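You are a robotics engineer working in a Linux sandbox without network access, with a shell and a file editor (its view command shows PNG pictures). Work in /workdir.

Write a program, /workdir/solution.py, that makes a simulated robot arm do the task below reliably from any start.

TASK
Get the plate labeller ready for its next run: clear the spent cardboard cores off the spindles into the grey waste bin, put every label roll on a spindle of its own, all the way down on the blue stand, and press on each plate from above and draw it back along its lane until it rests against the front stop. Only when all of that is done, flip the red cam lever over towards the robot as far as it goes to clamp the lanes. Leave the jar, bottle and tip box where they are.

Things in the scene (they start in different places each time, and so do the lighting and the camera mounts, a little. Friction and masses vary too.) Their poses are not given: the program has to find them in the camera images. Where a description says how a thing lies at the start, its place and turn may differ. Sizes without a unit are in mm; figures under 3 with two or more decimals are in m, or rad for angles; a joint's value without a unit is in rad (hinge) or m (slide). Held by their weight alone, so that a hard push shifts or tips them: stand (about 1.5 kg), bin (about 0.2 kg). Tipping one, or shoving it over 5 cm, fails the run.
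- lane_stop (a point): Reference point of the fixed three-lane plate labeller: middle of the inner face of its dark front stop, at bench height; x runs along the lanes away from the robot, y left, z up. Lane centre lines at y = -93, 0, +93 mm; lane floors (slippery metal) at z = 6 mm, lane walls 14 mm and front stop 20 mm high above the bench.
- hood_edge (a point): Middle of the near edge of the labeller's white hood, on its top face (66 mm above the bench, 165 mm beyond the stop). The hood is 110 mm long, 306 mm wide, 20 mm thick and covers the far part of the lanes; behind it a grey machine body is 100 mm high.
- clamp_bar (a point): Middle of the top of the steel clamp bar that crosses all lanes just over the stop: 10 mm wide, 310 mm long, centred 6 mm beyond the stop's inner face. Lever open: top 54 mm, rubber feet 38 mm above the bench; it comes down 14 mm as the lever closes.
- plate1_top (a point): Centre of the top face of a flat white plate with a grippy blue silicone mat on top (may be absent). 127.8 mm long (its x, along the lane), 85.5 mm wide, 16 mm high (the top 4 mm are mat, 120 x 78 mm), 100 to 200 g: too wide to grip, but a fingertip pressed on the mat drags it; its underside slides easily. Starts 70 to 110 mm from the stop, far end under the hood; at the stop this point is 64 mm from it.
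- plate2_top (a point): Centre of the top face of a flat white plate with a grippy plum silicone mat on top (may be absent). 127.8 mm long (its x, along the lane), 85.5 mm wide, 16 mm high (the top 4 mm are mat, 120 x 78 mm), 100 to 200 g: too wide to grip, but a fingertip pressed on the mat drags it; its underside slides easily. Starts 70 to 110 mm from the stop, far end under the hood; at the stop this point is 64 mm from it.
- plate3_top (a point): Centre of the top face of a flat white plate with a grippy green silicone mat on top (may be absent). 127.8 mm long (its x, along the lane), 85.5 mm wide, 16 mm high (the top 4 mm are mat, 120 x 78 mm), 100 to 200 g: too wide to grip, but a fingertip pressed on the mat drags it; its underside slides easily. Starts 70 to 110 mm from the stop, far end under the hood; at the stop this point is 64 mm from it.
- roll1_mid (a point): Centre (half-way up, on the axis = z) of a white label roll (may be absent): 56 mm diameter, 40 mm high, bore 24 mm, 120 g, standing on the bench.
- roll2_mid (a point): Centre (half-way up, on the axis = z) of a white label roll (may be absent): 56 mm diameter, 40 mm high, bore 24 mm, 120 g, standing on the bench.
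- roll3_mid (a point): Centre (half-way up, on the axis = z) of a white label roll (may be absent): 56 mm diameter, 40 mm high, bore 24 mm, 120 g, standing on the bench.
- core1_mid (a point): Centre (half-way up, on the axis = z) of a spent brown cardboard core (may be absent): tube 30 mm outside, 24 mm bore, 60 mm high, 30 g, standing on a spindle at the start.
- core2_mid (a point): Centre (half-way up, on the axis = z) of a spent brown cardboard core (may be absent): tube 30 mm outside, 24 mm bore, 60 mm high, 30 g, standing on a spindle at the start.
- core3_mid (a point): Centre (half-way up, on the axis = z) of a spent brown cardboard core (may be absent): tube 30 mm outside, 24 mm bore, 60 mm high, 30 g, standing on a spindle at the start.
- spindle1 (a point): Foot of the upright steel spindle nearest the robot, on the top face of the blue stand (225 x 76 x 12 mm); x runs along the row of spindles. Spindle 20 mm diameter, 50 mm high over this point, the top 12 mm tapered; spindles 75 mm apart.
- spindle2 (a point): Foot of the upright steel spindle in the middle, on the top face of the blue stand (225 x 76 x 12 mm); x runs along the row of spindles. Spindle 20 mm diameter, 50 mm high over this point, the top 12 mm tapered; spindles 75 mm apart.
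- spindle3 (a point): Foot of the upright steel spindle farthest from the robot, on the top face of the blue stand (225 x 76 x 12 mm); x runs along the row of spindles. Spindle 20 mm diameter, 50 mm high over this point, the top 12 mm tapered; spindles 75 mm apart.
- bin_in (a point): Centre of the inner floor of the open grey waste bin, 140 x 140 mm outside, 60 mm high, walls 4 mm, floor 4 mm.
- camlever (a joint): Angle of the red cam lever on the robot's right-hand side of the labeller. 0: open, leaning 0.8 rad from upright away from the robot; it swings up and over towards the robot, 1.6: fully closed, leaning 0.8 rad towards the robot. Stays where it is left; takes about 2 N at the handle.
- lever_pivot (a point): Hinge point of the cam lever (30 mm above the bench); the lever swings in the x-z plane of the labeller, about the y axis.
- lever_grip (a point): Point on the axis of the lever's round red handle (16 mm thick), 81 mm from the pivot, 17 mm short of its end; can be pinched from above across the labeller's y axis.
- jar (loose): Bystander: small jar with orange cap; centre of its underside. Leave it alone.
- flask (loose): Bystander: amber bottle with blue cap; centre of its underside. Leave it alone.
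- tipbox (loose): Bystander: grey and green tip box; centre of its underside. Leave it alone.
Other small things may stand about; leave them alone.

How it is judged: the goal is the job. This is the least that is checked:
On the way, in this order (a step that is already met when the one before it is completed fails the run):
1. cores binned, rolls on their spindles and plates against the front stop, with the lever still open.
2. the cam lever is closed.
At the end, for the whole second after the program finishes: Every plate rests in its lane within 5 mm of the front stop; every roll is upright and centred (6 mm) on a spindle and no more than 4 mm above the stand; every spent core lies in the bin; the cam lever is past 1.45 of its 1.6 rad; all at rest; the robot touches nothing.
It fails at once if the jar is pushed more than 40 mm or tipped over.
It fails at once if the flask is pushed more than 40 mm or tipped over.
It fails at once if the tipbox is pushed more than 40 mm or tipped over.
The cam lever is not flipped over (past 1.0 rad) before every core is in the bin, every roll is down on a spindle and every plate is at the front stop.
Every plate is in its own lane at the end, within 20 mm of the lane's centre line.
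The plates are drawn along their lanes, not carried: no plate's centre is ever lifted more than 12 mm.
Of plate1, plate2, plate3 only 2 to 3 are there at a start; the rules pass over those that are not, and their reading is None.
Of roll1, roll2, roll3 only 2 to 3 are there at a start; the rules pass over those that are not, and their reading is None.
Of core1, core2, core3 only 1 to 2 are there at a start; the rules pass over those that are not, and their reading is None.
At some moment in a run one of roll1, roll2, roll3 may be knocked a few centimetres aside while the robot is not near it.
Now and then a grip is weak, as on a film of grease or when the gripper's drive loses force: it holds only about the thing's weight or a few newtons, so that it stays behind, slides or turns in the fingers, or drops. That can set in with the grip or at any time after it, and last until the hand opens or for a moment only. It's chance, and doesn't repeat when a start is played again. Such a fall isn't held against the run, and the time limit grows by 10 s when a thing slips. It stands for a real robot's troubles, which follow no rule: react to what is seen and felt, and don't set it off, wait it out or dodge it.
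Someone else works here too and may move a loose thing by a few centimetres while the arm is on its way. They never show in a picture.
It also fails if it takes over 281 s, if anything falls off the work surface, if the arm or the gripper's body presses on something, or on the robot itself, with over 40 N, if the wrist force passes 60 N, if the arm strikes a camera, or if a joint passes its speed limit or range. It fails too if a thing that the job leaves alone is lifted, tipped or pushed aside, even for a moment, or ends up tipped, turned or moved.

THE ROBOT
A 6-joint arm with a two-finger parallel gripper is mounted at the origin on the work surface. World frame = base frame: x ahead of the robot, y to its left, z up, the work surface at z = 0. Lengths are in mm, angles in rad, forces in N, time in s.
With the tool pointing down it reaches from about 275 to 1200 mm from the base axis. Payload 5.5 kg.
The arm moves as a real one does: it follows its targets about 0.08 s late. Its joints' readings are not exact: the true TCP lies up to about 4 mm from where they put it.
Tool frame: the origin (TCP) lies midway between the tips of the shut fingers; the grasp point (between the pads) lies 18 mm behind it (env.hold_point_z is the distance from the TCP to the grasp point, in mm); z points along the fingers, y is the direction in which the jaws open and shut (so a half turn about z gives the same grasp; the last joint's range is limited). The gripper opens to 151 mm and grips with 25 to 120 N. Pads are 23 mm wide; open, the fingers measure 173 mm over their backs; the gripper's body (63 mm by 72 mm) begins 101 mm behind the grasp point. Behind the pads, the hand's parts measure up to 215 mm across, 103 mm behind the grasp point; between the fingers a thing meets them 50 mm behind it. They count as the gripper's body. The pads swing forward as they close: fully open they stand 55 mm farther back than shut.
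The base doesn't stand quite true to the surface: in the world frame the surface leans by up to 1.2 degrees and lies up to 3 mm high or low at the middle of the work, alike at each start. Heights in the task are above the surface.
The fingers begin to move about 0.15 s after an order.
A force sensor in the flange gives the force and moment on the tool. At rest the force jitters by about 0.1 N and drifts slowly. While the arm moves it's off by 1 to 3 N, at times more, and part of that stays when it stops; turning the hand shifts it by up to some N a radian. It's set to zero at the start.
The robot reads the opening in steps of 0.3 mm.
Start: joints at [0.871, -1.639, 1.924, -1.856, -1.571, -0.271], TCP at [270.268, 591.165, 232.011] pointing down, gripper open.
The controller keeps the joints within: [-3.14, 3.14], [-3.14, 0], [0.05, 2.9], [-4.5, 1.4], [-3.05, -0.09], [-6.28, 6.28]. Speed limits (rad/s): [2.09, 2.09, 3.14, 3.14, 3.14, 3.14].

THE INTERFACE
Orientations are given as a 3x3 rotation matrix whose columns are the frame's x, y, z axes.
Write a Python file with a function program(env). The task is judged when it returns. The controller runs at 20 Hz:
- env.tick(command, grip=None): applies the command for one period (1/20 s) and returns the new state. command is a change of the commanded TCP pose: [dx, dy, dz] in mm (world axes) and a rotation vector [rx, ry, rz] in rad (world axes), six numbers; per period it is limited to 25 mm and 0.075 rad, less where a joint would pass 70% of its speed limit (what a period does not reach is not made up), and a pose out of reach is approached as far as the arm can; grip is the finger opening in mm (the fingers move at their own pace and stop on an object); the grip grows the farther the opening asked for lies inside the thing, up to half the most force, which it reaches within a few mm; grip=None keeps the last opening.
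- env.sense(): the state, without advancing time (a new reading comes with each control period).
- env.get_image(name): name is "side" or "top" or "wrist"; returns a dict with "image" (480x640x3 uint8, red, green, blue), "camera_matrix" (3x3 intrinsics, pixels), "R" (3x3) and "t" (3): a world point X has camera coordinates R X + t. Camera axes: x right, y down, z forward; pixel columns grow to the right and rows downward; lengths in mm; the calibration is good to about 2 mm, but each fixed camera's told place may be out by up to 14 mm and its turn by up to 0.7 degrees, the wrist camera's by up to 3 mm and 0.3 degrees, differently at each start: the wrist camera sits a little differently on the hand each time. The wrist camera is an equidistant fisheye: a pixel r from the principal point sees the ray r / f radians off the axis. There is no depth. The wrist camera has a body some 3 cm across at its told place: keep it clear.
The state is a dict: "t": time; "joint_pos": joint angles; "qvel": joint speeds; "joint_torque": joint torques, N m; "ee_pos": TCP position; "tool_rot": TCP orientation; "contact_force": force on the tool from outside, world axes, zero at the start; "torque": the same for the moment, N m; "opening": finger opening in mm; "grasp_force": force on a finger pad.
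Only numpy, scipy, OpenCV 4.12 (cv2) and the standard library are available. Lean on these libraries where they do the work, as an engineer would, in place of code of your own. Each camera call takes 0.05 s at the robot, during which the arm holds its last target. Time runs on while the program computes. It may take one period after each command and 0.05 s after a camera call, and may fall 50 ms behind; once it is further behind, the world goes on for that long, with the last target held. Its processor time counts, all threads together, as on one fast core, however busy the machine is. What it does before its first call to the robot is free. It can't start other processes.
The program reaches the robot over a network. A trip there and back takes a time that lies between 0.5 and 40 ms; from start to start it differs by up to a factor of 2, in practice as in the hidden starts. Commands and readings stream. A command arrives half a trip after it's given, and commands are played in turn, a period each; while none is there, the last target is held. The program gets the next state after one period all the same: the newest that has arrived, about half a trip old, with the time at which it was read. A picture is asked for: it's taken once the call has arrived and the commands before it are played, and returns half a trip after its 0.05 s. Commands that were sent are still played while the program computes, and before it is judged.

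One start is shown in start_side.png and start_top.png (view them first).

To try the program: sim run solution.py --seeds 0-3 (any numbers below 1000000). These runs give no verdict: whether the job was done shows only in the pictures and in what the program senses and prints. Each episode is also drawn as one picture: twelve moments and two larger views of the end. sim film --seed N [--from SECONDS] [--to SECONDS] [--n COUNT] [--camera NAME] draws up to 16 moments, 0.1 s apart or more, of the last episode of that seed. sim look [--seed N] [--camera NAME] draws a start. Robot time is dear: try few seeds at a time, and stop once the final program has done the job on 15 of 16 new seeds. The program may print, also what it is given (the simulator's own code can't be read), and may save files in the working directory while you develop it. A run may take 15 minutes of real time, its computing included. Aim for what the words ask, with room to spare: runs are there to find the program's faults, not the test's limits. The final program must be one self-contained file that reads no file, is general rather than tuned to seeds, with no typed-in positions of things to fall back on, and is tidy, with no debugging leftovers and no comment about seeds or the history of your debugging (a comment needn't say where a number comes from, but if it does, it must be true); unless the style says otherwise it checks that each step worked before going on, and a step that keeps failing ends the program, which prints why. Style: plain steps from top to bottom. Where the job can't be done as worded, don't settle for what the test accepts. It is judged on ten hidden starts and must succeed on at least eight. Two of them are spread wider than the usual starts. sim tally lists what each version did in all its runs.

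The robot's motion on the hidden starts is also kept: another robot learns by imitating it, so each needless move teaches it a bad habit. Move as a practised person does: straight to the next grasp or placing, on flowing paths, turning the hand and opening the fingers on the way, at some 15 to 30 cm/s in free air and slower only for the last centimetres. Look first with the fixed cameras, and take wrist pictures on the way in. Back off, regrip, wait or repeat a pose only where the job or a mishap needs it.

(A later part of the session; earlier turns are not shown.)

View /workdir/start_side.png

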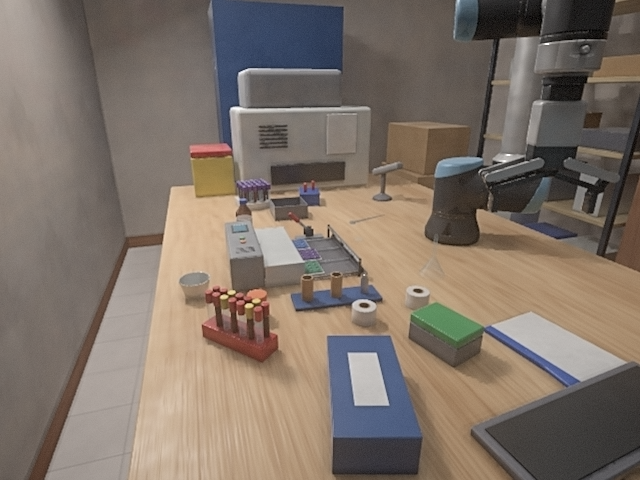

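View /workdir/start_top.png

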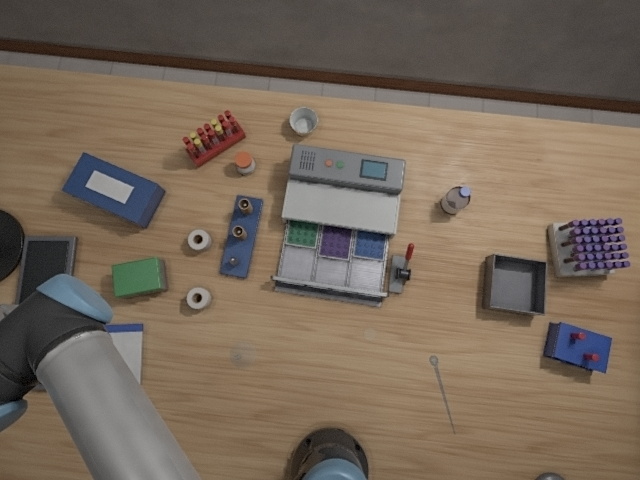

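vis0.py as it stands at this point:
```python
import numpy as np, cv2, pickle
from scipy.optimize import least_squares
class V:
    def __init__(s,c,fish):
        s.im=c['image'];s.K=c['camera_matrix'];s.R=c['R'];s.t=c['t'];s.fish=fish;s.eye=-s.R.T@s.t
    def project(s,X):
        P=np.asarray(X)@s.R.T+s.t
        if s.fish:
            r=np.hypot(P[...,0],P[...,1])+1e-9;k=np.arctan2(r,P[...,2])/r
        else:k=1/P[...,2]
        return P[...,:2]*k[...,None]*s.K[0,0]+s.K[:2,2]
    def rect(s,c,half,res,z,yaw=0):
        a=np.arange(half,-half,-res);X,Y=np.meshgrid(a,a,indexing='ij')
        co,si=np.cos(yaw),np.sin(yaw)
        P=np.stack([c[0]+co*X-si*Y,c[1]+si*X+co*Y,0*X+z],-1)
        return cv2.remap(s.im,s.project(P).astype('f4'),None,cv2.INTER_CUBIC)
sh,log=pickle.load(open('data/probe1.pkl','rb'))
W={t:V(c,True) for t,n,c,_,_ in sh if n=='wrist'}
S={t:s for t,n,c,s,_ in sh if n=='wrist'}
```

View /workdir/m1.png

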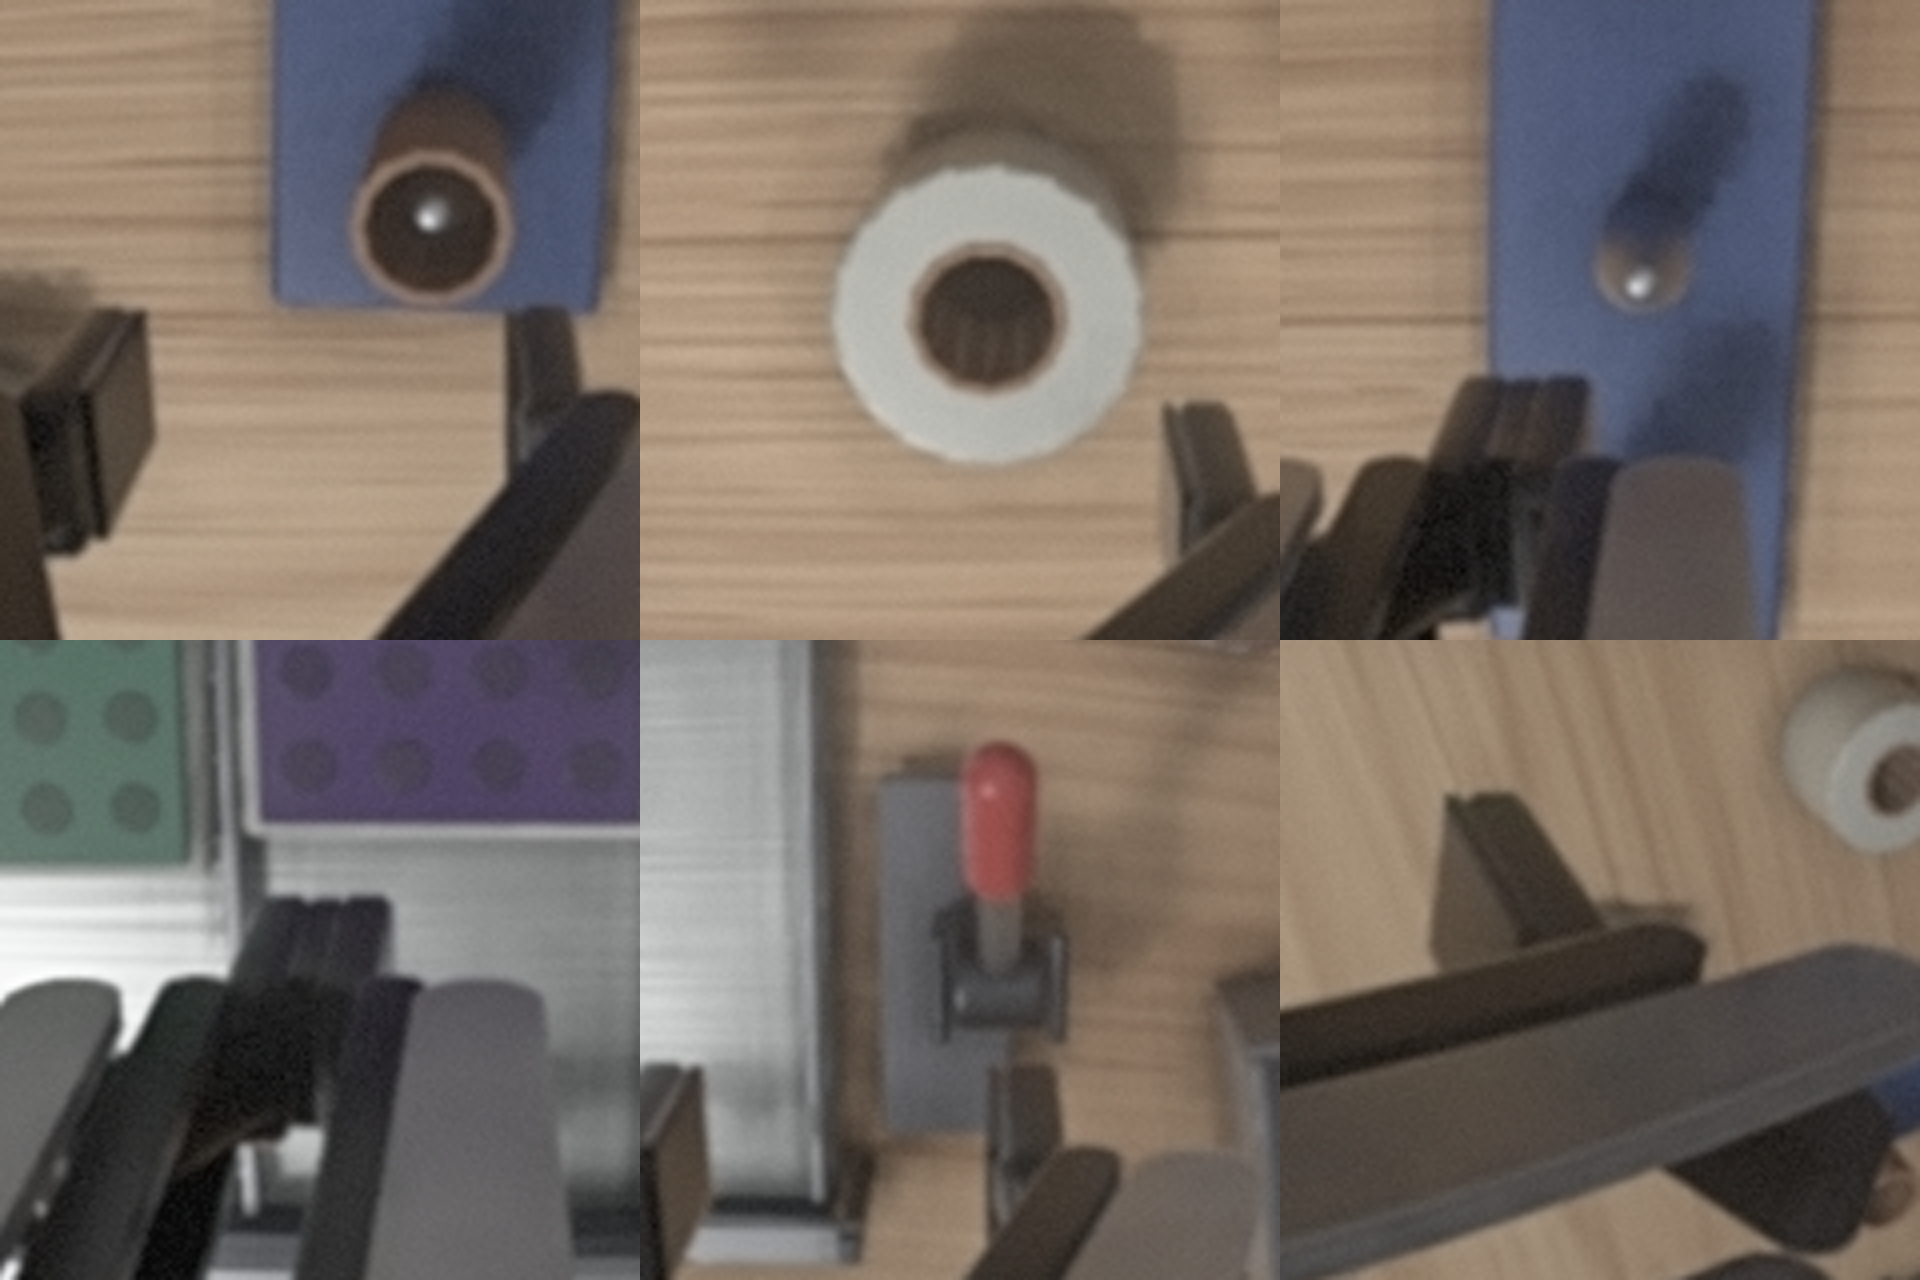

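```bash
cd /workdir; cat > t1.py <<'E'
from vis0 import *
np.set_printoptions(precision=2,suppress=True,linewidth=150)
def at(p,X):
    c,s=np.cos(p[3]),np.sin(p[3]);return np.asarray(X)@np.array([[c,s,0],[-s,c,0],[0,0,1]])+p[:3]
def seg(a,b,n,z,N=12):
    u=np.linspace(.06,.94,N)[:,None];P=np.c_[np.array(a)*(1-u)+np.array(b)*u,np.full(N,z)];return np.c_[P,np.tile([*n,0],(N,1))]
def ring(r,z,sg=1,N=32):
    a=np.arange(N)*2*np.pi/N;d=np.c_[np.cos(a),np.sin(a),0*a];return np.c_[d*r+[0,0,z],d*sg]
def rect(l,w,z,N=16):
    l/=2;w/=2
    return np.r_[seg((l,-w),(l,w),(1,0),z,N),seg((-l,-w),(-l,w),(-1,0),z,N),seg((-l,w),(l,w),(0,1),z,N),seg((-l,-w),(l,-w),(0,-1),z,N)]
def fit(vs,wts,model,p,free,reaches=(25,8,3,2),drop=None):
    p=np.array(p,float)
    for reach in reaches:
        obs=[]
        for v in vs:
            E=model.copy()
            if drop is not None:
                n=at([0,0,0,p[3]],E[:,3:]);face=((v.eye-at(p,E[:,:3]))*n).sum(1)>0
                if drop=='skip':E=E[~face|(np.hypot(E[:,0],E[:,1])<20)]
                else:E[face,2]-=drop
            s=np.arange(-reach-1,reach+1.01,.5)
            uv=v.project(at(p,E[:,None,:3]+s[:,None]*E[:,None,3:]))
            f=cv2.remap(cv2.GaussianBlur(v.im.astype('f4')@np.float32(wts),(0,0),.7),uv.astype('f4'),None,cv2.INTER_LINEAR,borderMode=cv2.BORDER_REPLICATE)
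            g=f[:,:-2]-f[:,2:];i=g[:,1:-1].argmax(1)+1;k=np.arange(len(E));a,b,c=g[k,i-1],g[k,i],g[k,i+1]
            off=s[i+1]+.25*np.clip((a-c)/(a-2*b+c-1e-6),-1,1)
            ok=b>.5*np.percentile(b,70)
            q=v.project(at(p,E[:,:3]+off[:,None]*E[:,3:]));T=v.project(at(p,E[:,:3]+np.cross(E[:,3:],[0,0,1])))-v.project(at(p,E[:,:3]))
            n=T[:,::-1]*[1,-1]/np.linalg.norm(T,axis=1)[:,None]
            obs.append((v,E[ok],q[ok],n[ok]))
        def res(x):
            pp=p.copy();pp[free]=x
            return np.concatenate([((v.project(at(pp,E[:,:3]))-q)*n).sum(1) for v,E,q,n in obs])
        r=least_squares(res,p[free],loss='cauchy',f_scale=max(.4,reach/5));p[free]=r.x
    return np.r_[p[:3],p[3]*57.3,np.median(abs(r.fun)),len(r.fun)]
if __name__=='__main__':
  ts=['mv','core190','mv2','core110','roll130','roll70','stand130','lab150','lab85']
  for t in [[t] for t in ts]+[ts]:
    print('stand',t,fit([W[k] for k in t],(-1,0,1),rect(225,76,12),(552,216,0,-.04),[0,1,2,3],drop=12))
  ts=['mv','core190','mv2','core110','roll130','roll70','stand130']
  for t in [[t] for t in ts]+[ts]:
    print('roll',t,fit([W[k] for k in t],(-1,0,2),np.r_[ring(28,40),ring(14,40,-1)],(522,372,0,0),[0,1,2],(12,6,3,2),drop='skip'))
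  ts=['core190','mv2','core110','roll130','roll70']
  for t in [[t] for t in ts]+[ts]:
    print('core',t,fit([W[k] for k in t],(1,1,0),ring(12,72,-1),(478,217,0,0),[0,1,2],(6,3,2)))
  ts=['lever170','bin160','side','lab150']
  for t in [[t] for t in ts]+[ts]:
    print('bin',t,fit([W[k] for k in t],(-1,0,1),rect(140,140,60),(530,-398,0,.3),[0,1,2,3],drop=60))
  for t in [['side'],['lever170'],['lab150'],['side','lever170','lab150','lab85']]:
    print('roll3',t,fit([W[k] for k in t],(-1,0,2),np.r_[ring(28,40),ring(14,40,-1)],(372,-360,0,0),[0,1,2],(12,6,3,2),drop='skip'))
  ims=[W[t].rect((630,-80),260,.8,z,.07) for t,z in [('lab150',66),('lab150',22),('lever170',88)]]
  cv2.imwrite('m1.png',np.hstack(ims)[:,:,::-1])
E
python3 t1.py
```

View /workdir/m1.png

```text
stand ['mv'] [545.18 205.19  -2.51  -2.38   0.24  53.  ]
stand ['core190'] [546.17 210.9   -1.62  -2.47   0.27  64.  ]
stand ['mv2'] [545.83 210.8   -1.84  -2.44   0.26  64.  ]
stand ['core110'] [544.67 210.98  -4.42  -2.33   0.14  45.  ]
stand ['roll130'] [545.33 208.18  -1.82  -2.29   0.26  54.  ]
stand ['roll70'] [545.23 207.66  -1.64  -2.36   0.21  54.  ]
stand ['stand130'] [546.22 211.1   -4.01  -2.38   0.09  44.  ]
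stand ['lab150'] [545.25 215.02  -2.57  -2.13   0.28  54.  ]
stand ['lab85'] [545.03 213.91  -1.9   -2.29   0.36  53.  ]
stand ['mv', 'core190', 'mv2', 'core110', 'roll130', 'roll70', 'stand130', 'lab150', 'lab85'] [545.55 210.93  -1.51  -2.4    0.42 487.  ]
roll ['mv'] [517.69 367.04 -15.52   0.     0.22  51.  ]
roll ['core190'] [513.22 381.96 -16.6    0.     0.27  49.  ]
roll ['mv2'] [513.13 382.62 -17.14   0.     0.27  49.  ]
roll ['core110'] [514.12 379.26  -8.62   0.     0.37  49.  ]
roll ['roll130'] [513.11 372.93  -3.83   0.     0.22  52.  ]
roll ['roll70'] [513.7  372.71  -0.37   0.     0.22  52.  ]
roll ['stand130'] [509.31 381.1  -11.81   0.     0.28  49.  ]
roll ['mv', 'core190', 'mv2', 'core110', 'roll130', 'roll70', 'stand130'] [514.48 372.53   1.28   0.     0.51 351.  ]
core ['core190'] [470.32 213.59  -3.73   0.     0.08  32.  ]
core ['mv2'] [470.38 213.53  -2.34   0.     0.06  32.  ]
core ['core110'] [471.36 213.45   1.22   0.     0.06  32.  ]
core ['roll130'] [468.13 210.73  -4.19   0.     0.14  32.  ]
core ['roll70'] [469.55 212.24  -0.51   0.     0.1   31.  ]
core ['core190', 'mv2', 'core110', 'roll130', 'roll70'] [471.22 213.46   1.38   0.     0.22 158.  ]
bin ['lever170'] [ 519.25 -420.47  -21.71   14.66    0.23   43.  ]
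bin ['bin160'] [ 530.17 -408.63   -4.75   14.46    0.11   56.  ]
bin ['side'] [ 529.84 -412.81   -5.25   14.49    0.12   48.  ]
bin ['lab150'] [ 529.74 -408.7    -5.02   14.66    0.32   63.  ]
bin ['lever170', 'bin160', 'side', 'lab150'] [ 529.44 -408.86   -5.33   14.58    0.39  205.  ]
roll3 ['side'] [ 366.81 -379.26  -15.08    0.      0.21   34.  ]
roll3 ['lever170'] [ 339.77 -381.05  -34.04    0.      0.19   42.  ]
roll3 ['lab150'] [ 342.18 -396.13  -30.93    0.      0.18   36.  ]
roll3 ['side', 'lever170', 'lab150', 'lab85'] [ 366.31 -372.77   -4.63    0.      0.76  152.  ]
```

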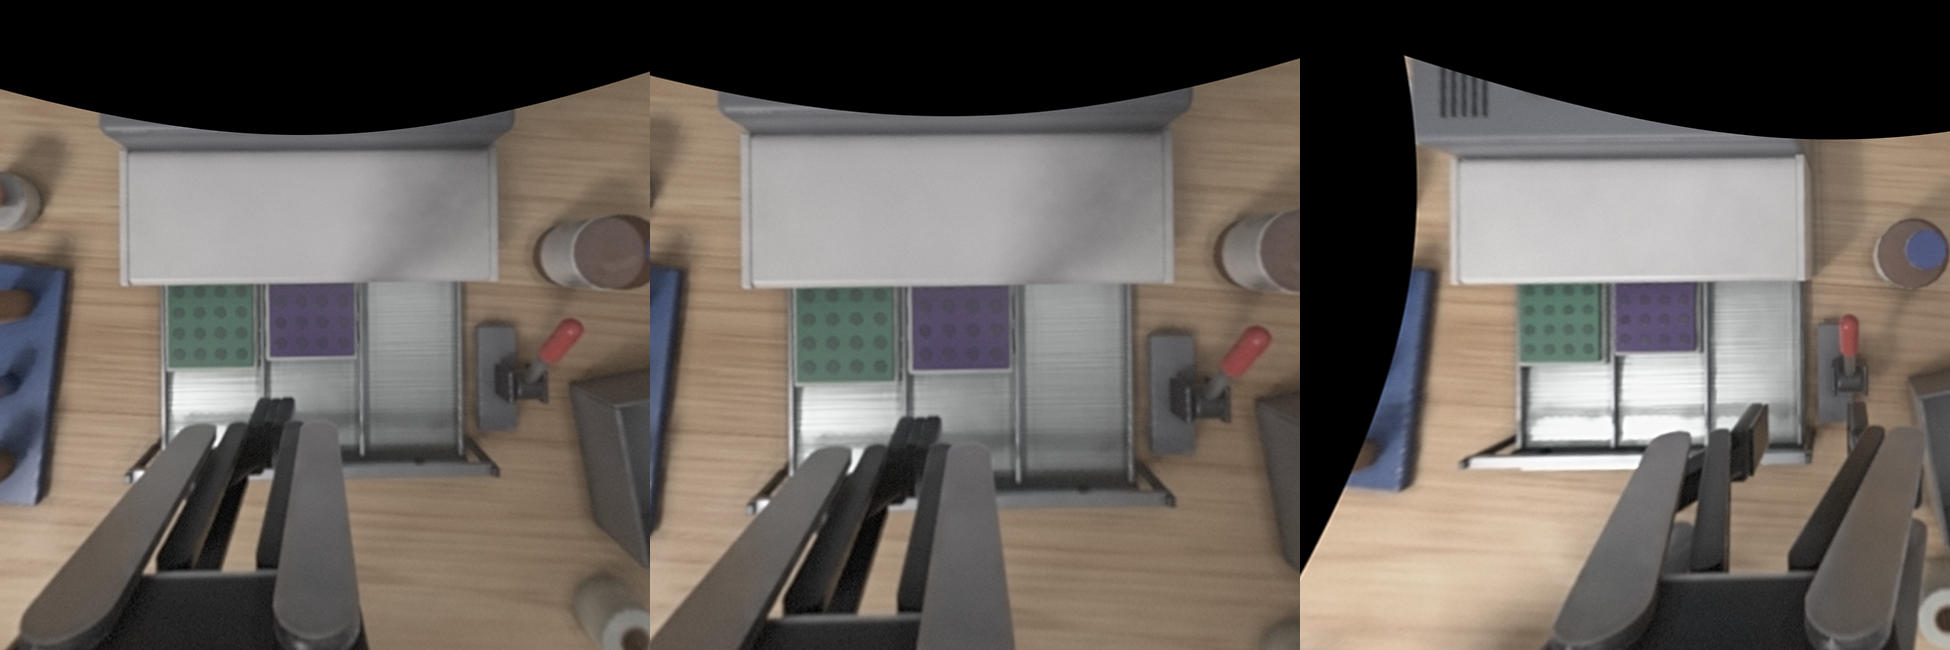

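```bash
cd /workdir; mkdir -p looks; for s in $(seq 0 39); do for c in top wrist; do p=$(sim look --seed $s --camera $c | awk '{print $2}'); mv $p looks/${c}_$s.png; done; done; rm pics/look_*; cat > t2.py <<'E'
from t1 import *
import glob
c0=[c for t,n,c,_,_ in sh if n=='wrist'][0];s0=S['start']
ims=[];out=[]
for k in range(40):
    c=dict(c0,image=cv2.imread(f'looks/wrist_{k}.png')[:,:,::-1].copy())
    F=np.diag([1,-1,-1.]);R=s0['tool_rot']@F
    c['t']=c['R']@s0['ee_pos']+c['t'];c['R']=c['R']@R
    v=V(c,True);h=s0['opening']/2
    M=np.r_[seg((-9,h),(10,h),(0,-1),55,8),seg((-9,-h),(10,-h),(0,1),55,8),seg((11.5,h+3),(11.5,h+8),(1,0),55,5),seg((11.5,-h-3),(11.5,-h-8),(1,0),55,5)]
    r=fit([v],(-1,-1,0),M,(0,0,0,0),[0,1,2],(5,2,1.5));print(k,r);out.append(r)
    im=cv2.resize(v.im,None,fx=4,fy=4,interpolation=cv2.INTER_CUBIC)
    for u in v.project(at([*r[:3],0],M[:,:3])): cv2.circle(im,tuple((u*4+1.5).astype(int)),1,(255,0,0),-1)
    ims.append(np.hstack([im[260*4:330*4,95*4:155*4],im[260*4:330*4,405*4:465*4]]))
print(np.mean(out,0),np.std(out,0))
cv2.imwrite('m1.png',np.vstack([np.hstack(ims[i:i+4]) for i in range(0,16,4)])[:,:,::-1])
ts=['mv','core190','mv2','core110','roll130','roll70','stand130','lab150','lab85']
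for t in [[t] for t in ts]+[ts[1:]]:
    print('stand',t,fit([W[k] for k in t],(-1,0,1),rect(225,76,12),(552,216,0,-.04),[0,1,2,3]))
E
python3 t2.py
```

View /workdir/m1.png

```text
0 [-1.62 -1.43  3.48  0.    0.13 23.  ]
1 [-1.21  1.47  2.5   0.    0.1  26.  ]
2 [-2.48 -1.09  1.55  0.    0.09 26.  ]
3 [ 0.18 -0.45  3.46  0.    0.08 26.  ]
4 [ 0.41 -0.92  0.17  0.    0.07 17.  ]
5 [ 1.87 -1.59  1.    0.    0.14 20.  ]
6 [-0.17 -1.41  4.15  0.    0.12 26.  ]
7 [-0.12  0.23  2.96  0.    0.08 26.  ]
8 [-0.78  0.42  2.77  0.    0.13 26.  ]
9 [ 0.24 -2.08  2.76  0.    0.08 22.  ]
10 [-1.91  1.42  0.67  0.    0.09 25.  ]
11 [-2.74 -1.68  0.65  0.    0.09 26.  ]
12 [ 1.23 -0.21  4.23  0.    0.08 22.  ]
13 [-0.13 -2.16  3.01  0.    0.14 26.  ]
14 [-1.04 -1.05  2.74  0.    0.06 23.  ]
15 [ 0.55  2.35  4.15  0.    0.07 21.  ]
16 [-1.79 -0.3   3.66  0.    0.11 21.  ]
17 [ 1.51 -0.22  3.43  0.    0.11 18.  ]
18 [-1.65 -1.05  4.2   0.    0.07 26.  ]
19 [-0.7   1.05  2.19  0.    0.1  24.  ]
20 [ 0.25 -0.4   3.76  0.    0.14 26.  ]
21 [ 1.09 -0.76  2.69  0.    0.1  26.  ]
22 [-1.06 -0.94  1.04  0.    0.13 26.  ]
23 [-0.71 -0.92  4.49  0.    0.08 26.  ]
24 [ 2.11  1.91  1.    0.    0.13 23.  ]
25 [-1.17  1.54  2.5   0.    0.15 24.  ]
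26 [-2.5   0.2   2.67  0.    0.12 21.  ]
27 [ 0.09 -2.45  0.96  0.    0.09 26.  ]
28 [ 1.4   0.75  0.8   0.    0.13 26.  ]
29 [-1.44 -0.69  3.63  0.    0.1  26.  ]
30 [-1.5  -0.38  1.24  0.    0.17 23.  ]
31 [ 1.07 -2.99  1.67  0.    0.09 26.  ]
32 [ 0.08 -0.01  3.19  0.    0.12 26.  ]
33 [ 2.46 -0.54  1.24  0.    0.07 22.  ]
34 [-1.79  0.54  2.46  0.    0.08 26.  ]
35 [-2.21 -0.89  0.11  0.    0.17 21.  ]
36 [ 0.42 -1.53  0.69  0.    0.07 26.  ]
37 [-0.58 -0.24  0.53  0.    0.11 17.  ]
38 [-1.41 -0.99  2.96  0.    0.12 26.  ]
39 [ 1.07 -1.7   2.07  0.    0.06 26.  ]
[-0.37 -0.48  2.34  0.    0.1  23.98] [1.34 1.19 1.27 0.   0.03 2.7 ]
stand ['mv'] [545.25 210.46  -1.81  -2.36   0.23  54.  ]
stand ['core190'] [546.17 210.9   -1.62  -2.47   0.27  64.  ]
stand ['mv2'] [545.83 210.8   -1.84  -2.44   0.26  64.  ]
stand ['core110'] [544.67 210.98  -4.42  -2.33   0.14  45.  ]
stand ['roll130'] [545.46 211.99  -1.62  -2.26   0.15  55.  ]
stand ['roll70'] [545.39 212.32  -1.41  -2.33   0.24  55.  ]
stand ['stand130'] [546.22 211.1   -4.01  -2.38   0.09  44.  ]
stand ['lab150'] [546.36 207.36   0.66  -1.83   0.31  56.  ]
stand ['lab85'] [546.25 208.53   0.06  -1.93   0.29  54.  ]
stand ['core190', 'mv2', 'core110', 'roll130', 'roll70', 'stand130', 'lab150', 'lab85'] [545.78 211.01  -2.32  -2.37   0.36 433.  ]
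```

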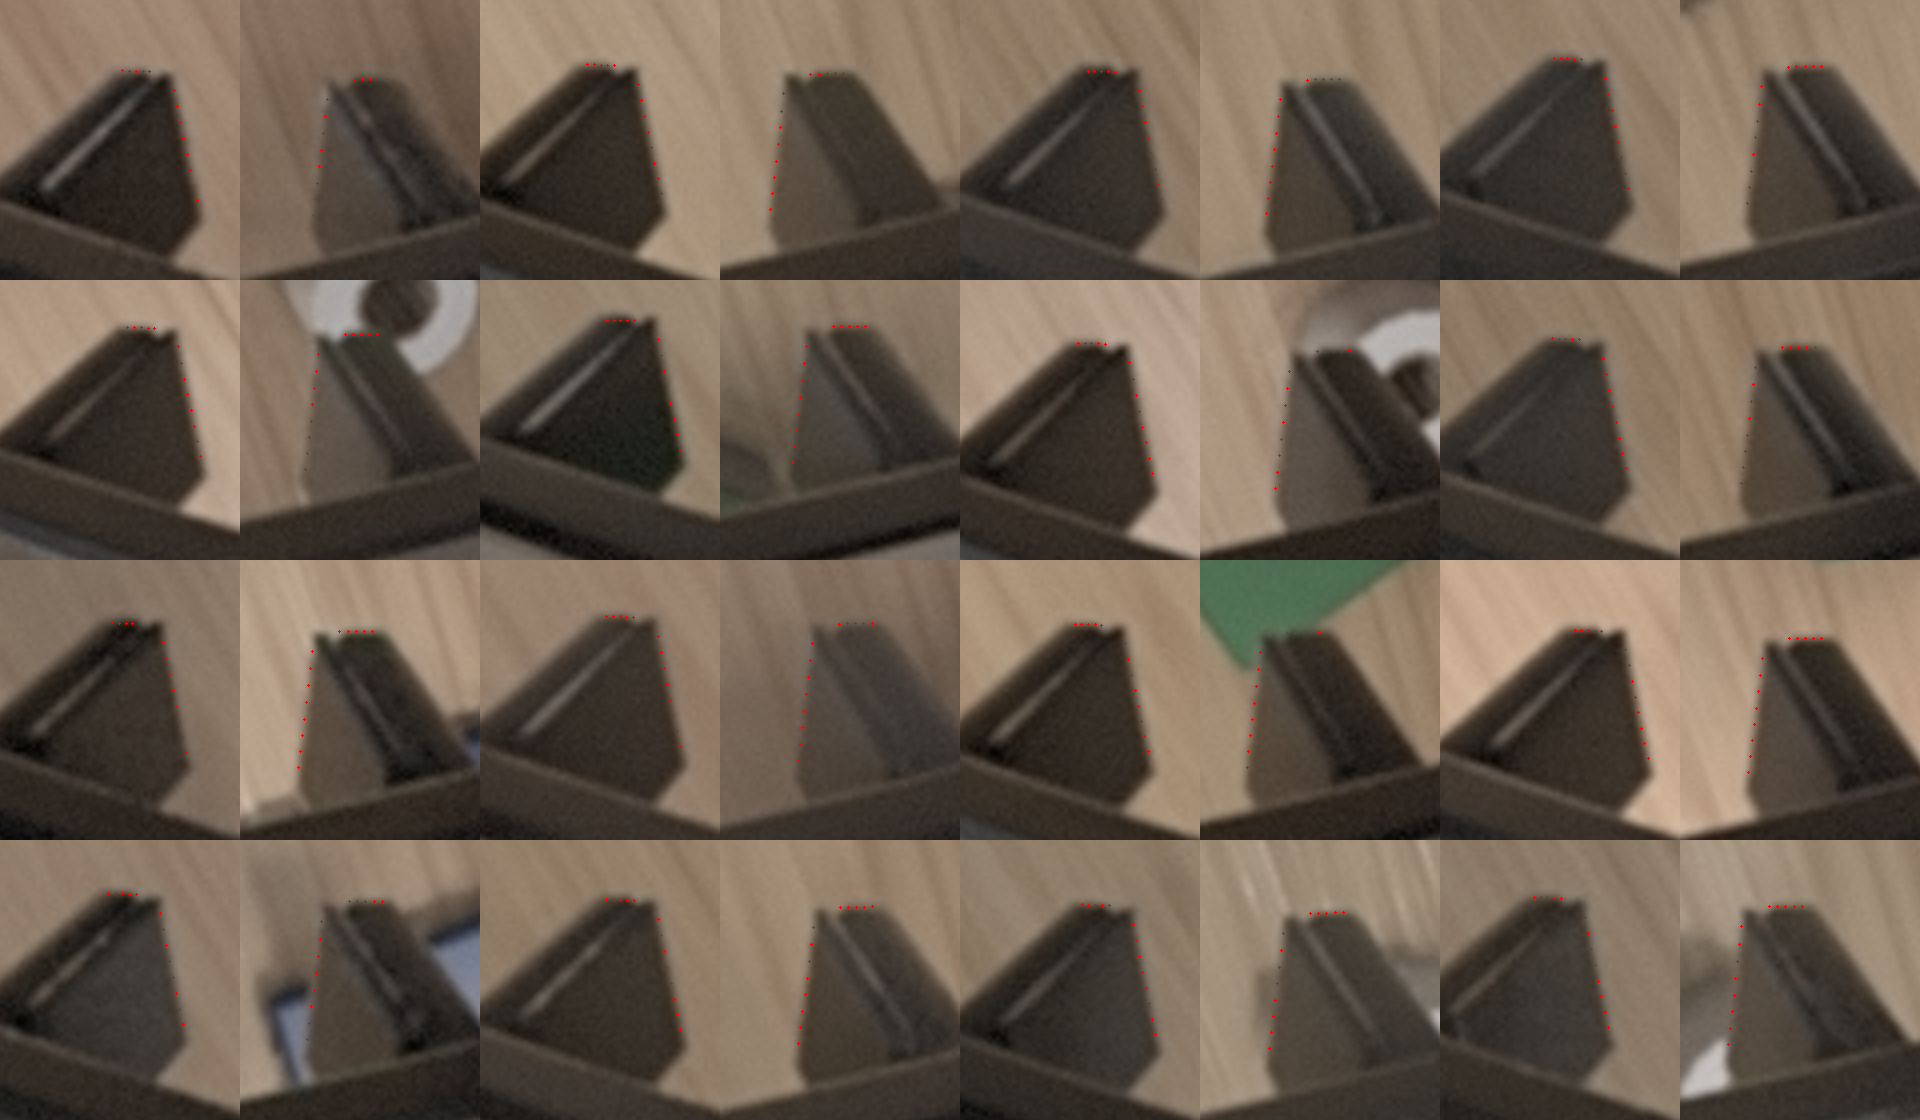

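```bash
cd /workdir; cat > t3.py <<'E'
from t1 import *
d=pickle.load(open('data/'+sorted(__import__('os').listdir('data'))[-1],'rb'))
HS=(-1,0,2)
M=np.r_[seg((165,-140),(165,140),(-1,0),66,30),seg((165,153),(275,153),(0,1),66),seg((165,-153),(275,-153),(0,-1),66)]
for t in ['lab150','lab85']:
    r=fit([W[t]],(0,0,1),M,(500,-78,-2,.08),[0,1,2,3]);print(r)
p=np.r_[r[:3],r[3]/57.3]
top=V(d['top'],False)
ims=[]
for v,z in [(W['lever170'],100),(W['core190'],6),(top,100),(top,6)]:
    im=v.rect(at(p,[150,0,0]),260,1,z+p[2],p[3]).copy()
    for x in range(-50,401,50): cv2.line(im,(0,410-x),(520,410-x),(255,0,0),1)
    ims.append(im)
cv2.imwrite('m1.png',np.hstack(ims)[:,:,::-1])
# lever triangulation
A=[];
for t in ['lab150','lab85','lever170','bin160','side']:
    im=W[t].im.astype('f4');m=((im[...,0]>1.6*im[...,1])&(im[...,0]>80)&(im[...,2]>.8*im[...,1])).astype('u1')
    n,l,st,ce=cv2.connectedComponentsWithStats(m);e=W[t].project(at(p,[140,-183,86]));k=1+np.argmin(np.linalg.norm(ce[1:]-e,axis=1)+1e3*(st[1:,4]<100));A.append((W[t],ce[k]))
r=least_squares(lambda x:np.concatenate([v.project(at(p,x))-u for v,u in A]),[140,-183,86]);print(r.x,r.fun)
E
python3 t3.py
```

View /workdir/m1.png

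```text
[498.21 -78.4   -3.73   4.73   0.06  33.  ]
[498.39 -78.25  -3.58   4.75   0.1   37.  ]
[ 119.23 -192.89   83.74] [ 0.48 -0.06  0.21 -0.06  1.27  0.48  1.24 -0.    0.62 -3.14]
```

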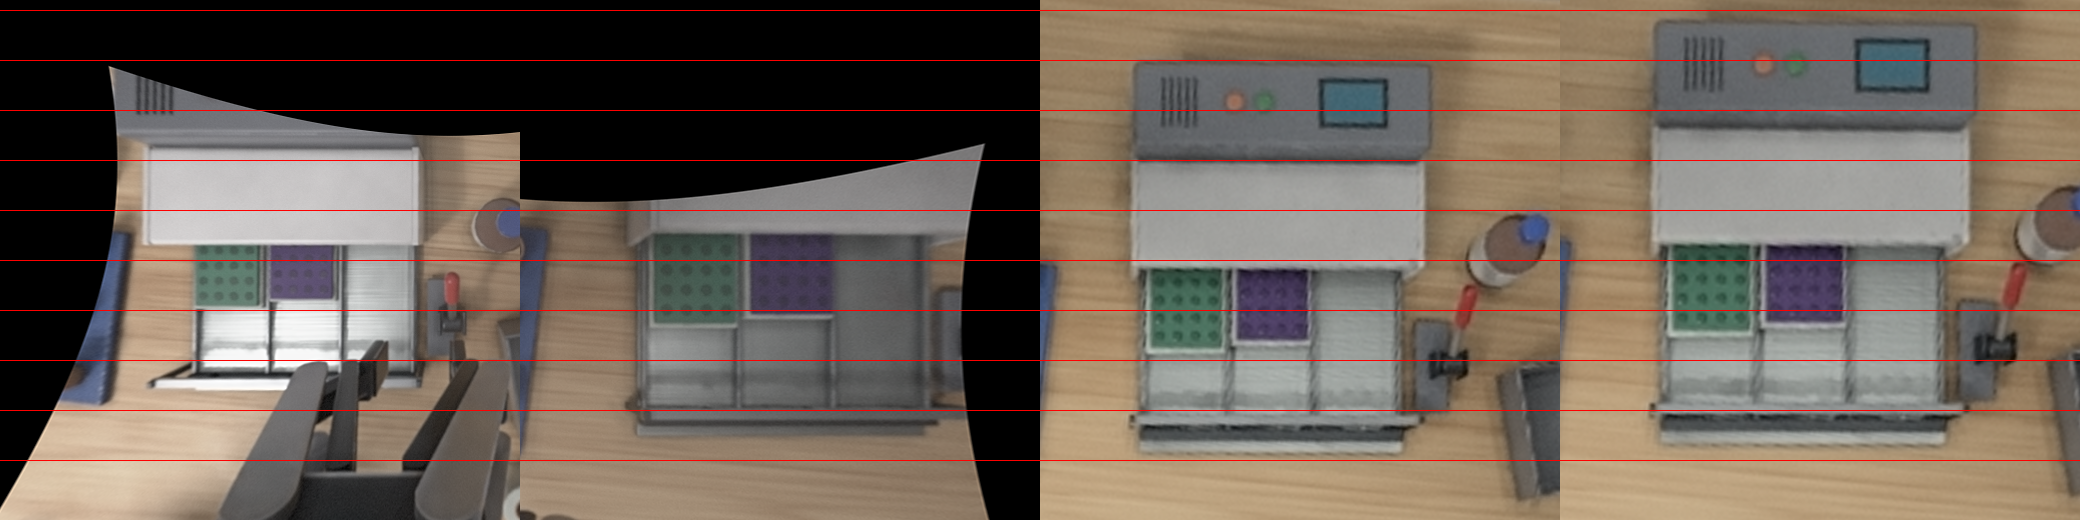

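```bash
cd /workdir; cat > t4.py <<'E'
import cv2,numpy as np
ims=[]
for k in range(40):
    im=cv2.GaussianBlur(cv2.imread(f'looks/top_{k}.png')[:,:,::-1].astype('f4'),(0,0),.7)
    t=np.log((im[...,2]+8)/(im[...,0]+8));g=np.log((im[...,1]+8)/(im[...,0]+8))
    w=t[320:400,200:560];c=(slice(130,260),slice(300,400))
    b=im[c].min(2);m=b>np.percentile(b,85)
    print(k,'wood',np.percentile(w,[2,50,98]).round(2),np.median(g[320:400,200:560]).round(2),np.median(im[320:400,200:560],(0,1)).round(),'white',np.median(t[c][m]).round(2),np.median(g[c][m]).round(2),np.median(b[m]).round())
    if k>=12: ims.append(cv2.imread(f'looks/top_{k}.png')[80:380,80:560])
cv2.imwrite('m1.png',np.vstack([np.hstack(ims[i:i+4]) for i in range(0,28,4)]))
E
python3 t4.py
```

View /workdir/m1.png

```text
0 wood [-0.44 -0.38 -0.27] -0.18 [168. 140. 113.] white -0.03 -0.0 184.0
1 wood [-0.42 -0.37 -0.29] -0.14 [187. 161. 126.] white -0.02 0.0 160.0
2 wood [-0.44 -0.39 -0.32] -0.16 [140. 118.  92.] white -0.01 -0.0 152.0
3 wood [-0.42 -0.37 -0.29] -0.15 [156. 134. 105.] white -0.02 0.0 170.0
4 wood [-0.42 -0.37 -0.15] -0.16 [177. 149. 118.] white -0.01 -0.01 170.0
5 wood [-0.38 -0.34  0.05] -0.13 [126. 110.  88.] white -0.01 0.01 164.0
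6 wood [-0.39 -0.34 -0.24] -0.15 [162. 138. 112.] white -0.04 -0.02 133.0
7 wood [-0.49 -0.42 -0.2 ] -0.19 [153. 126.  98.] white -0.02 0.0 182.0
8 wood [-0.41 -0.34  0.17] -0.15 [165. 141. 115.] white 0.01 0.03 149.0
9 wood [-0.43 -0.39 -0.28] -0.18 [155. 129. 103.] white -0.03 -0.01 176.0
10 wood [-0.46 -0.4  -0.29] -0.17 [156. 130. 102.] white -0.02 -0.01 137.0
11 wood [-0.44 -0.38 -0.15] -0.16 [193. 162. 129.] white -0.02 -0.0 182.0
12 wood [-0.41 -0.35 -0.22] -0.15 [159. 135. 110.] white -0.04 -0.01 185.0
13 wood [-0.42 -0.37 -0.3 ] -0.15 [140. 120.  95.] white -0.02 -0.01 155.0
14 wood [-0.41 -0.36 -0.22] -0.15 [130. 111.  88.] white -0.01 0.02 167.0
15 wood [-0.4  -0.35 -0.26] -0.14 [155. 133. 107.] white -0.02 -0.02 204.0
16 wood [-0.42 -0.35 -0.05] -0.13 [165. 143. 113.] white -0.01 -0.0 185.0
17 wood [-0.39 -0.34 -0.24] -0.14 [143. 123. 100.] white -0.01 -0.0 177.0
18 wood [-0.4  -0.34 -0.25] -0.12 [166. 146. 115.] white -0.01 0.01 152.0
19 wood [-0.45 -0.39 -0.21] -0.18 [146. 121.  96.] white -0.03 -0.02 159.0
20 wood [-0.42 -0.34 -0.24] -0.15 [159. 136. 111.] white -0.02 -0.01 163.0
21 wood [-0.42 -0.37 -0.25] -0.16 [145. 122.  98.] white -0.03 0.0 173.0
22 wood [-0.38 -0.34 -0.23] -0.14 [158. 136. 110.] white -0.01 0.01 176.0
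23 wood [-0.42 -0.37 -0.25] -0.13 [146. 127.  98.] white 0.02 0.0 195.0
24 wood [-0.43 -0.38 -0.29] -0.15 [143. 122.  95.] white -0.03 -0.02 156.0
25 wood [-0.39 -0.36 -0.28] -0.17 [161. 134. 110.] white 0.01 0.01 178.0
26 wood [-0.4  -0.36 -0.24] -0.14 [171. 147. 117.] white -0.03 0.0 162.0
27 wood [-0.44 -0.38 -0.27] -0.15 [136. 116.  91.] white -0.02 -0.01 172.0
28 wood [-0.4  -0.35 -0.1 ] -0.13 [146. 127. 100.] white -0.02 0.02 170.0
29 wood [-0.4  -0.35 -0.27] -0.15 [155. 133. 107.] white -0.01 0.0 173.0
30 wood [-0.43 -0.37 -0.2 ] -0.15 [159. 136. 107.] white -0.05 -0.02 171.0
31 wood [-0.42 -0.35  0.39] -0.13 [172. 150. 119.] white -0.02 -0.01 179.0
32 wood [-0.39 -0.34 -0.24] -0.13 [139. 121.  96.] white -0.01 -0.01 177.0
33 wood [-0.47 -0.4  -0.28] -0.17 [175. 146. 114.] white -0.02 -0.0 178.0
34 wood [-0.43 -0.38 -0.3 ] -0.16 [147. 124.  98.] white 0.02 0.01 176.0
35 wood [-0.35 -0.31 -0.15] -0.12 [172. 151. 123.] white -0.01 -0.0 191.0
36 wood [-0.4  -0.36 -0.22] -0.15 [132. 113.  90.] white -0.01 -0.0 158.0
37 wood [-0.41 -0.36 -0.23] -0.14 [126. 110.  86.] white -0.03 -0.0 170.0
38 wood [-0.41 -0.37 -0.27] -0.14 [155. 134. 105.] white -0.0 0.0 187.0
39 wood [-0.42 -0.36 -0.24] -0.16 [136. 115.  92.] white 0.01 -0.02 202.0
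```

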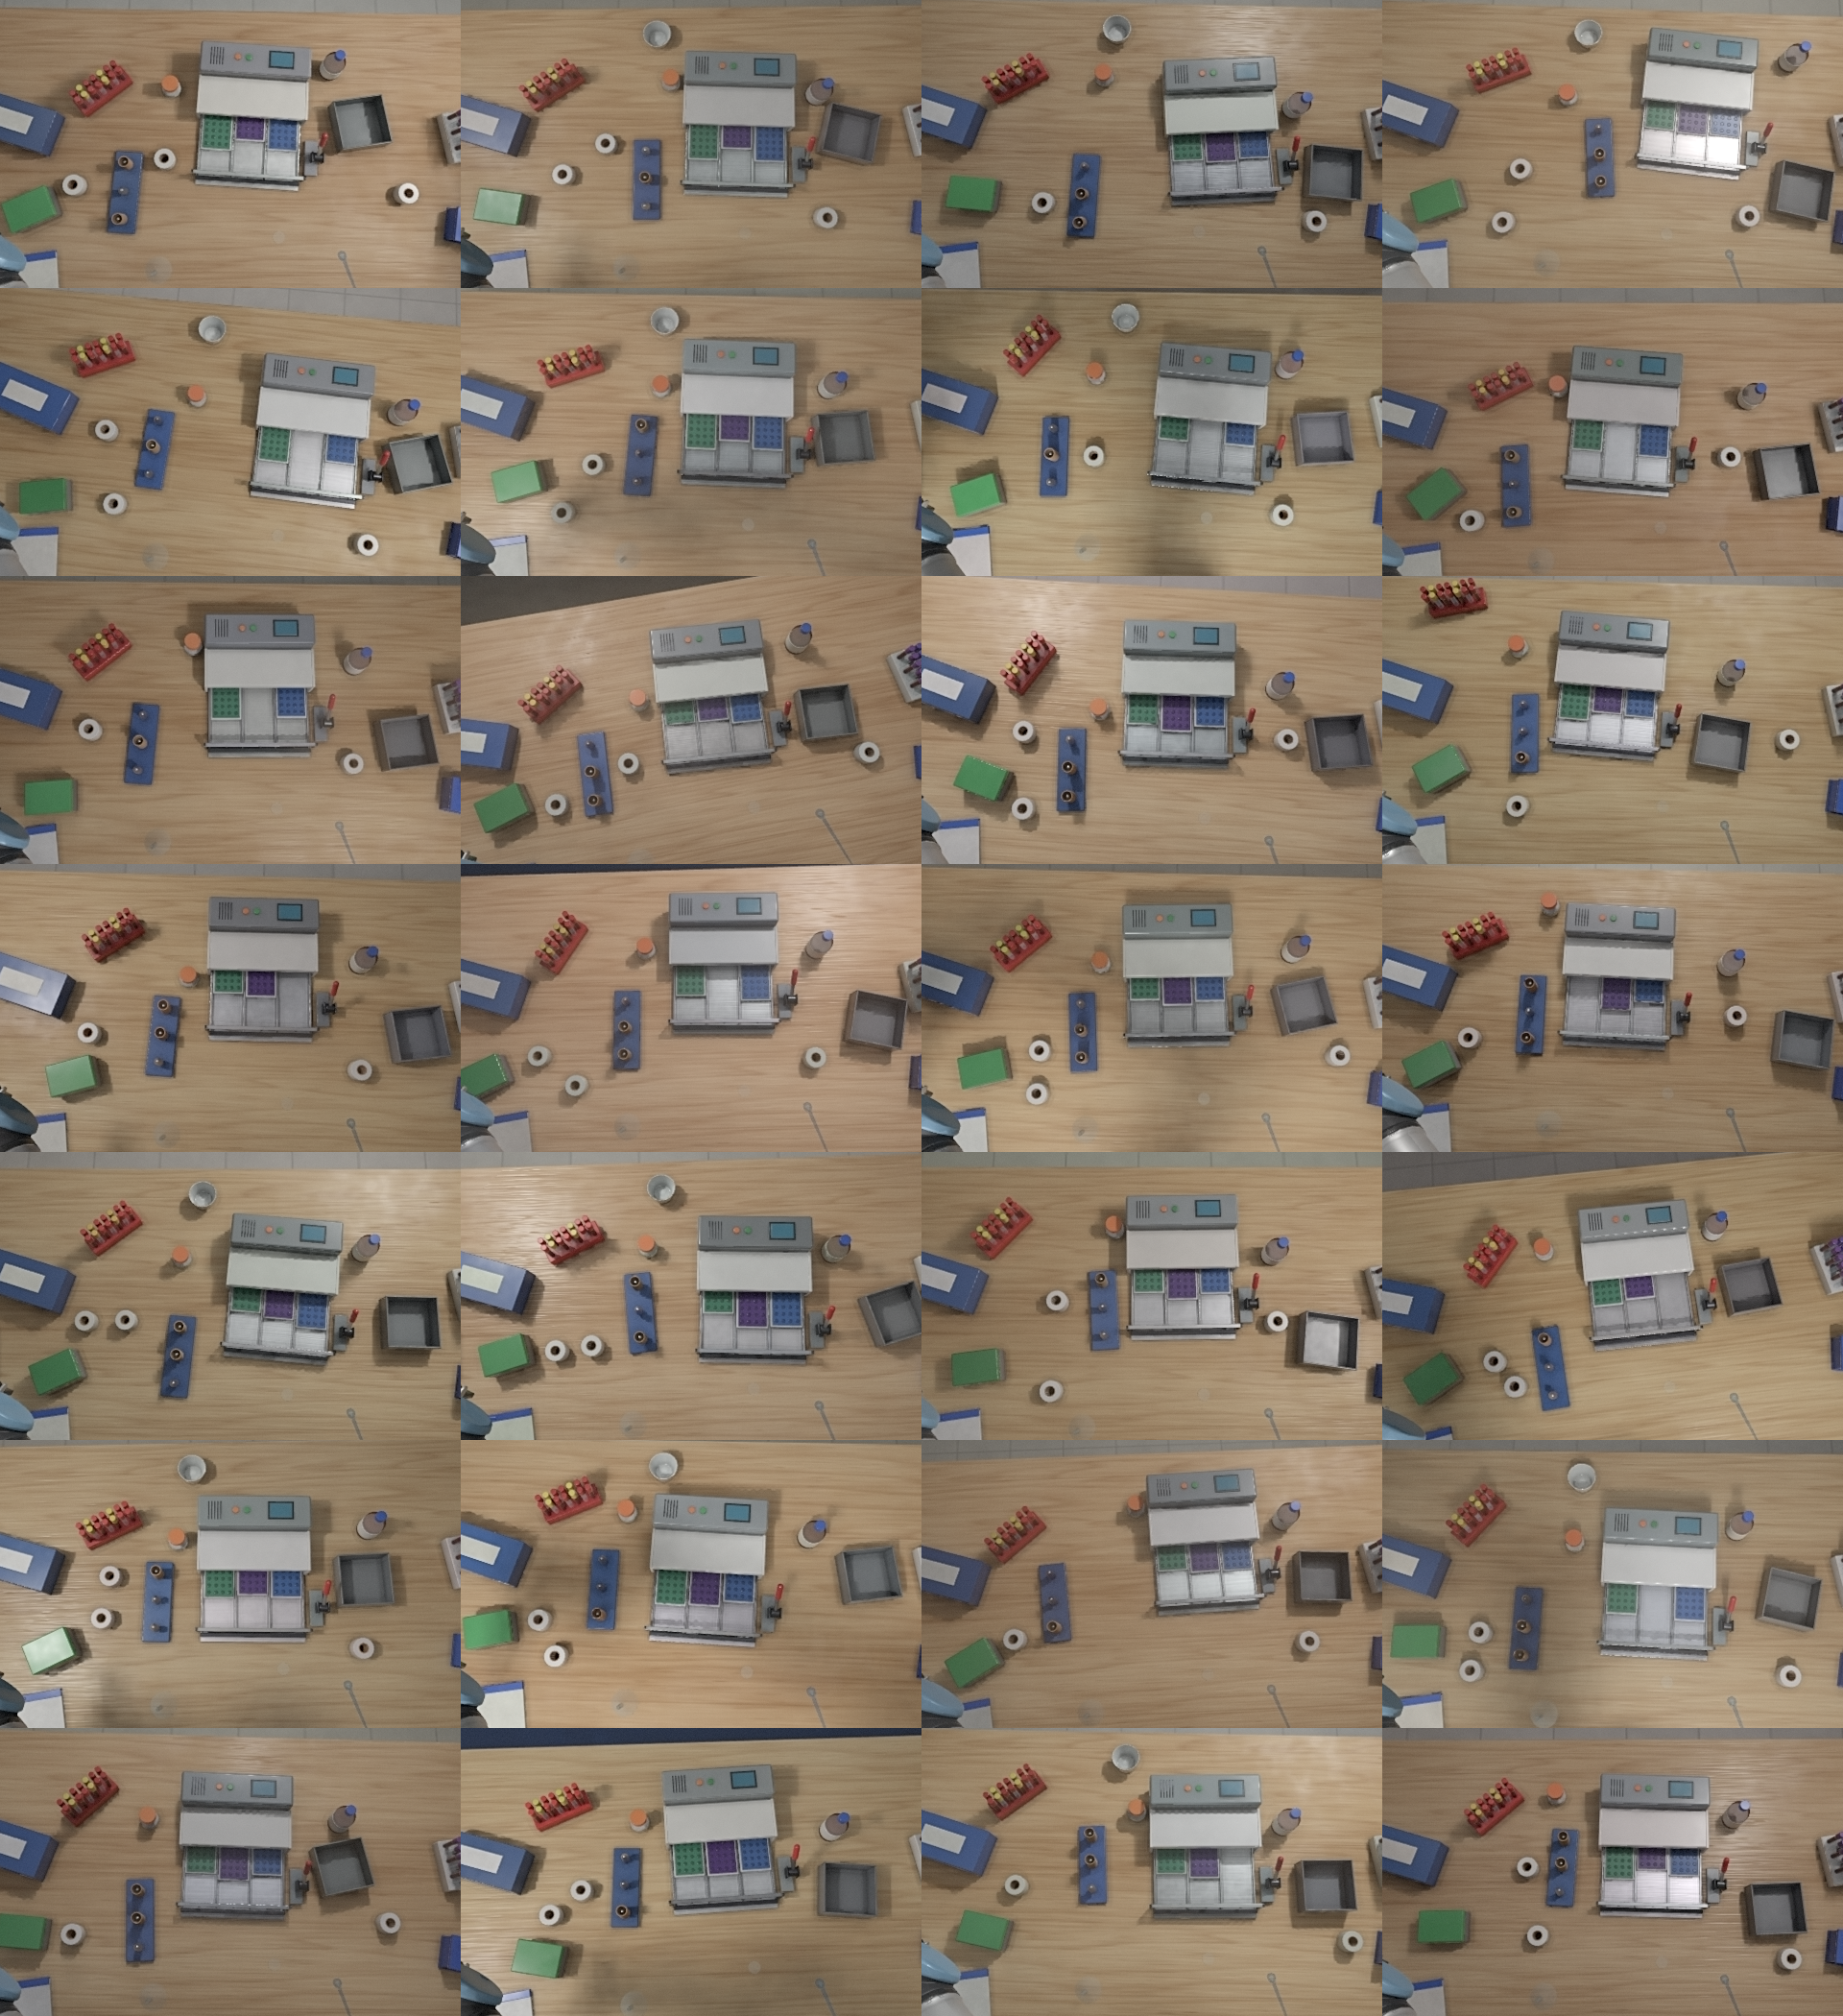

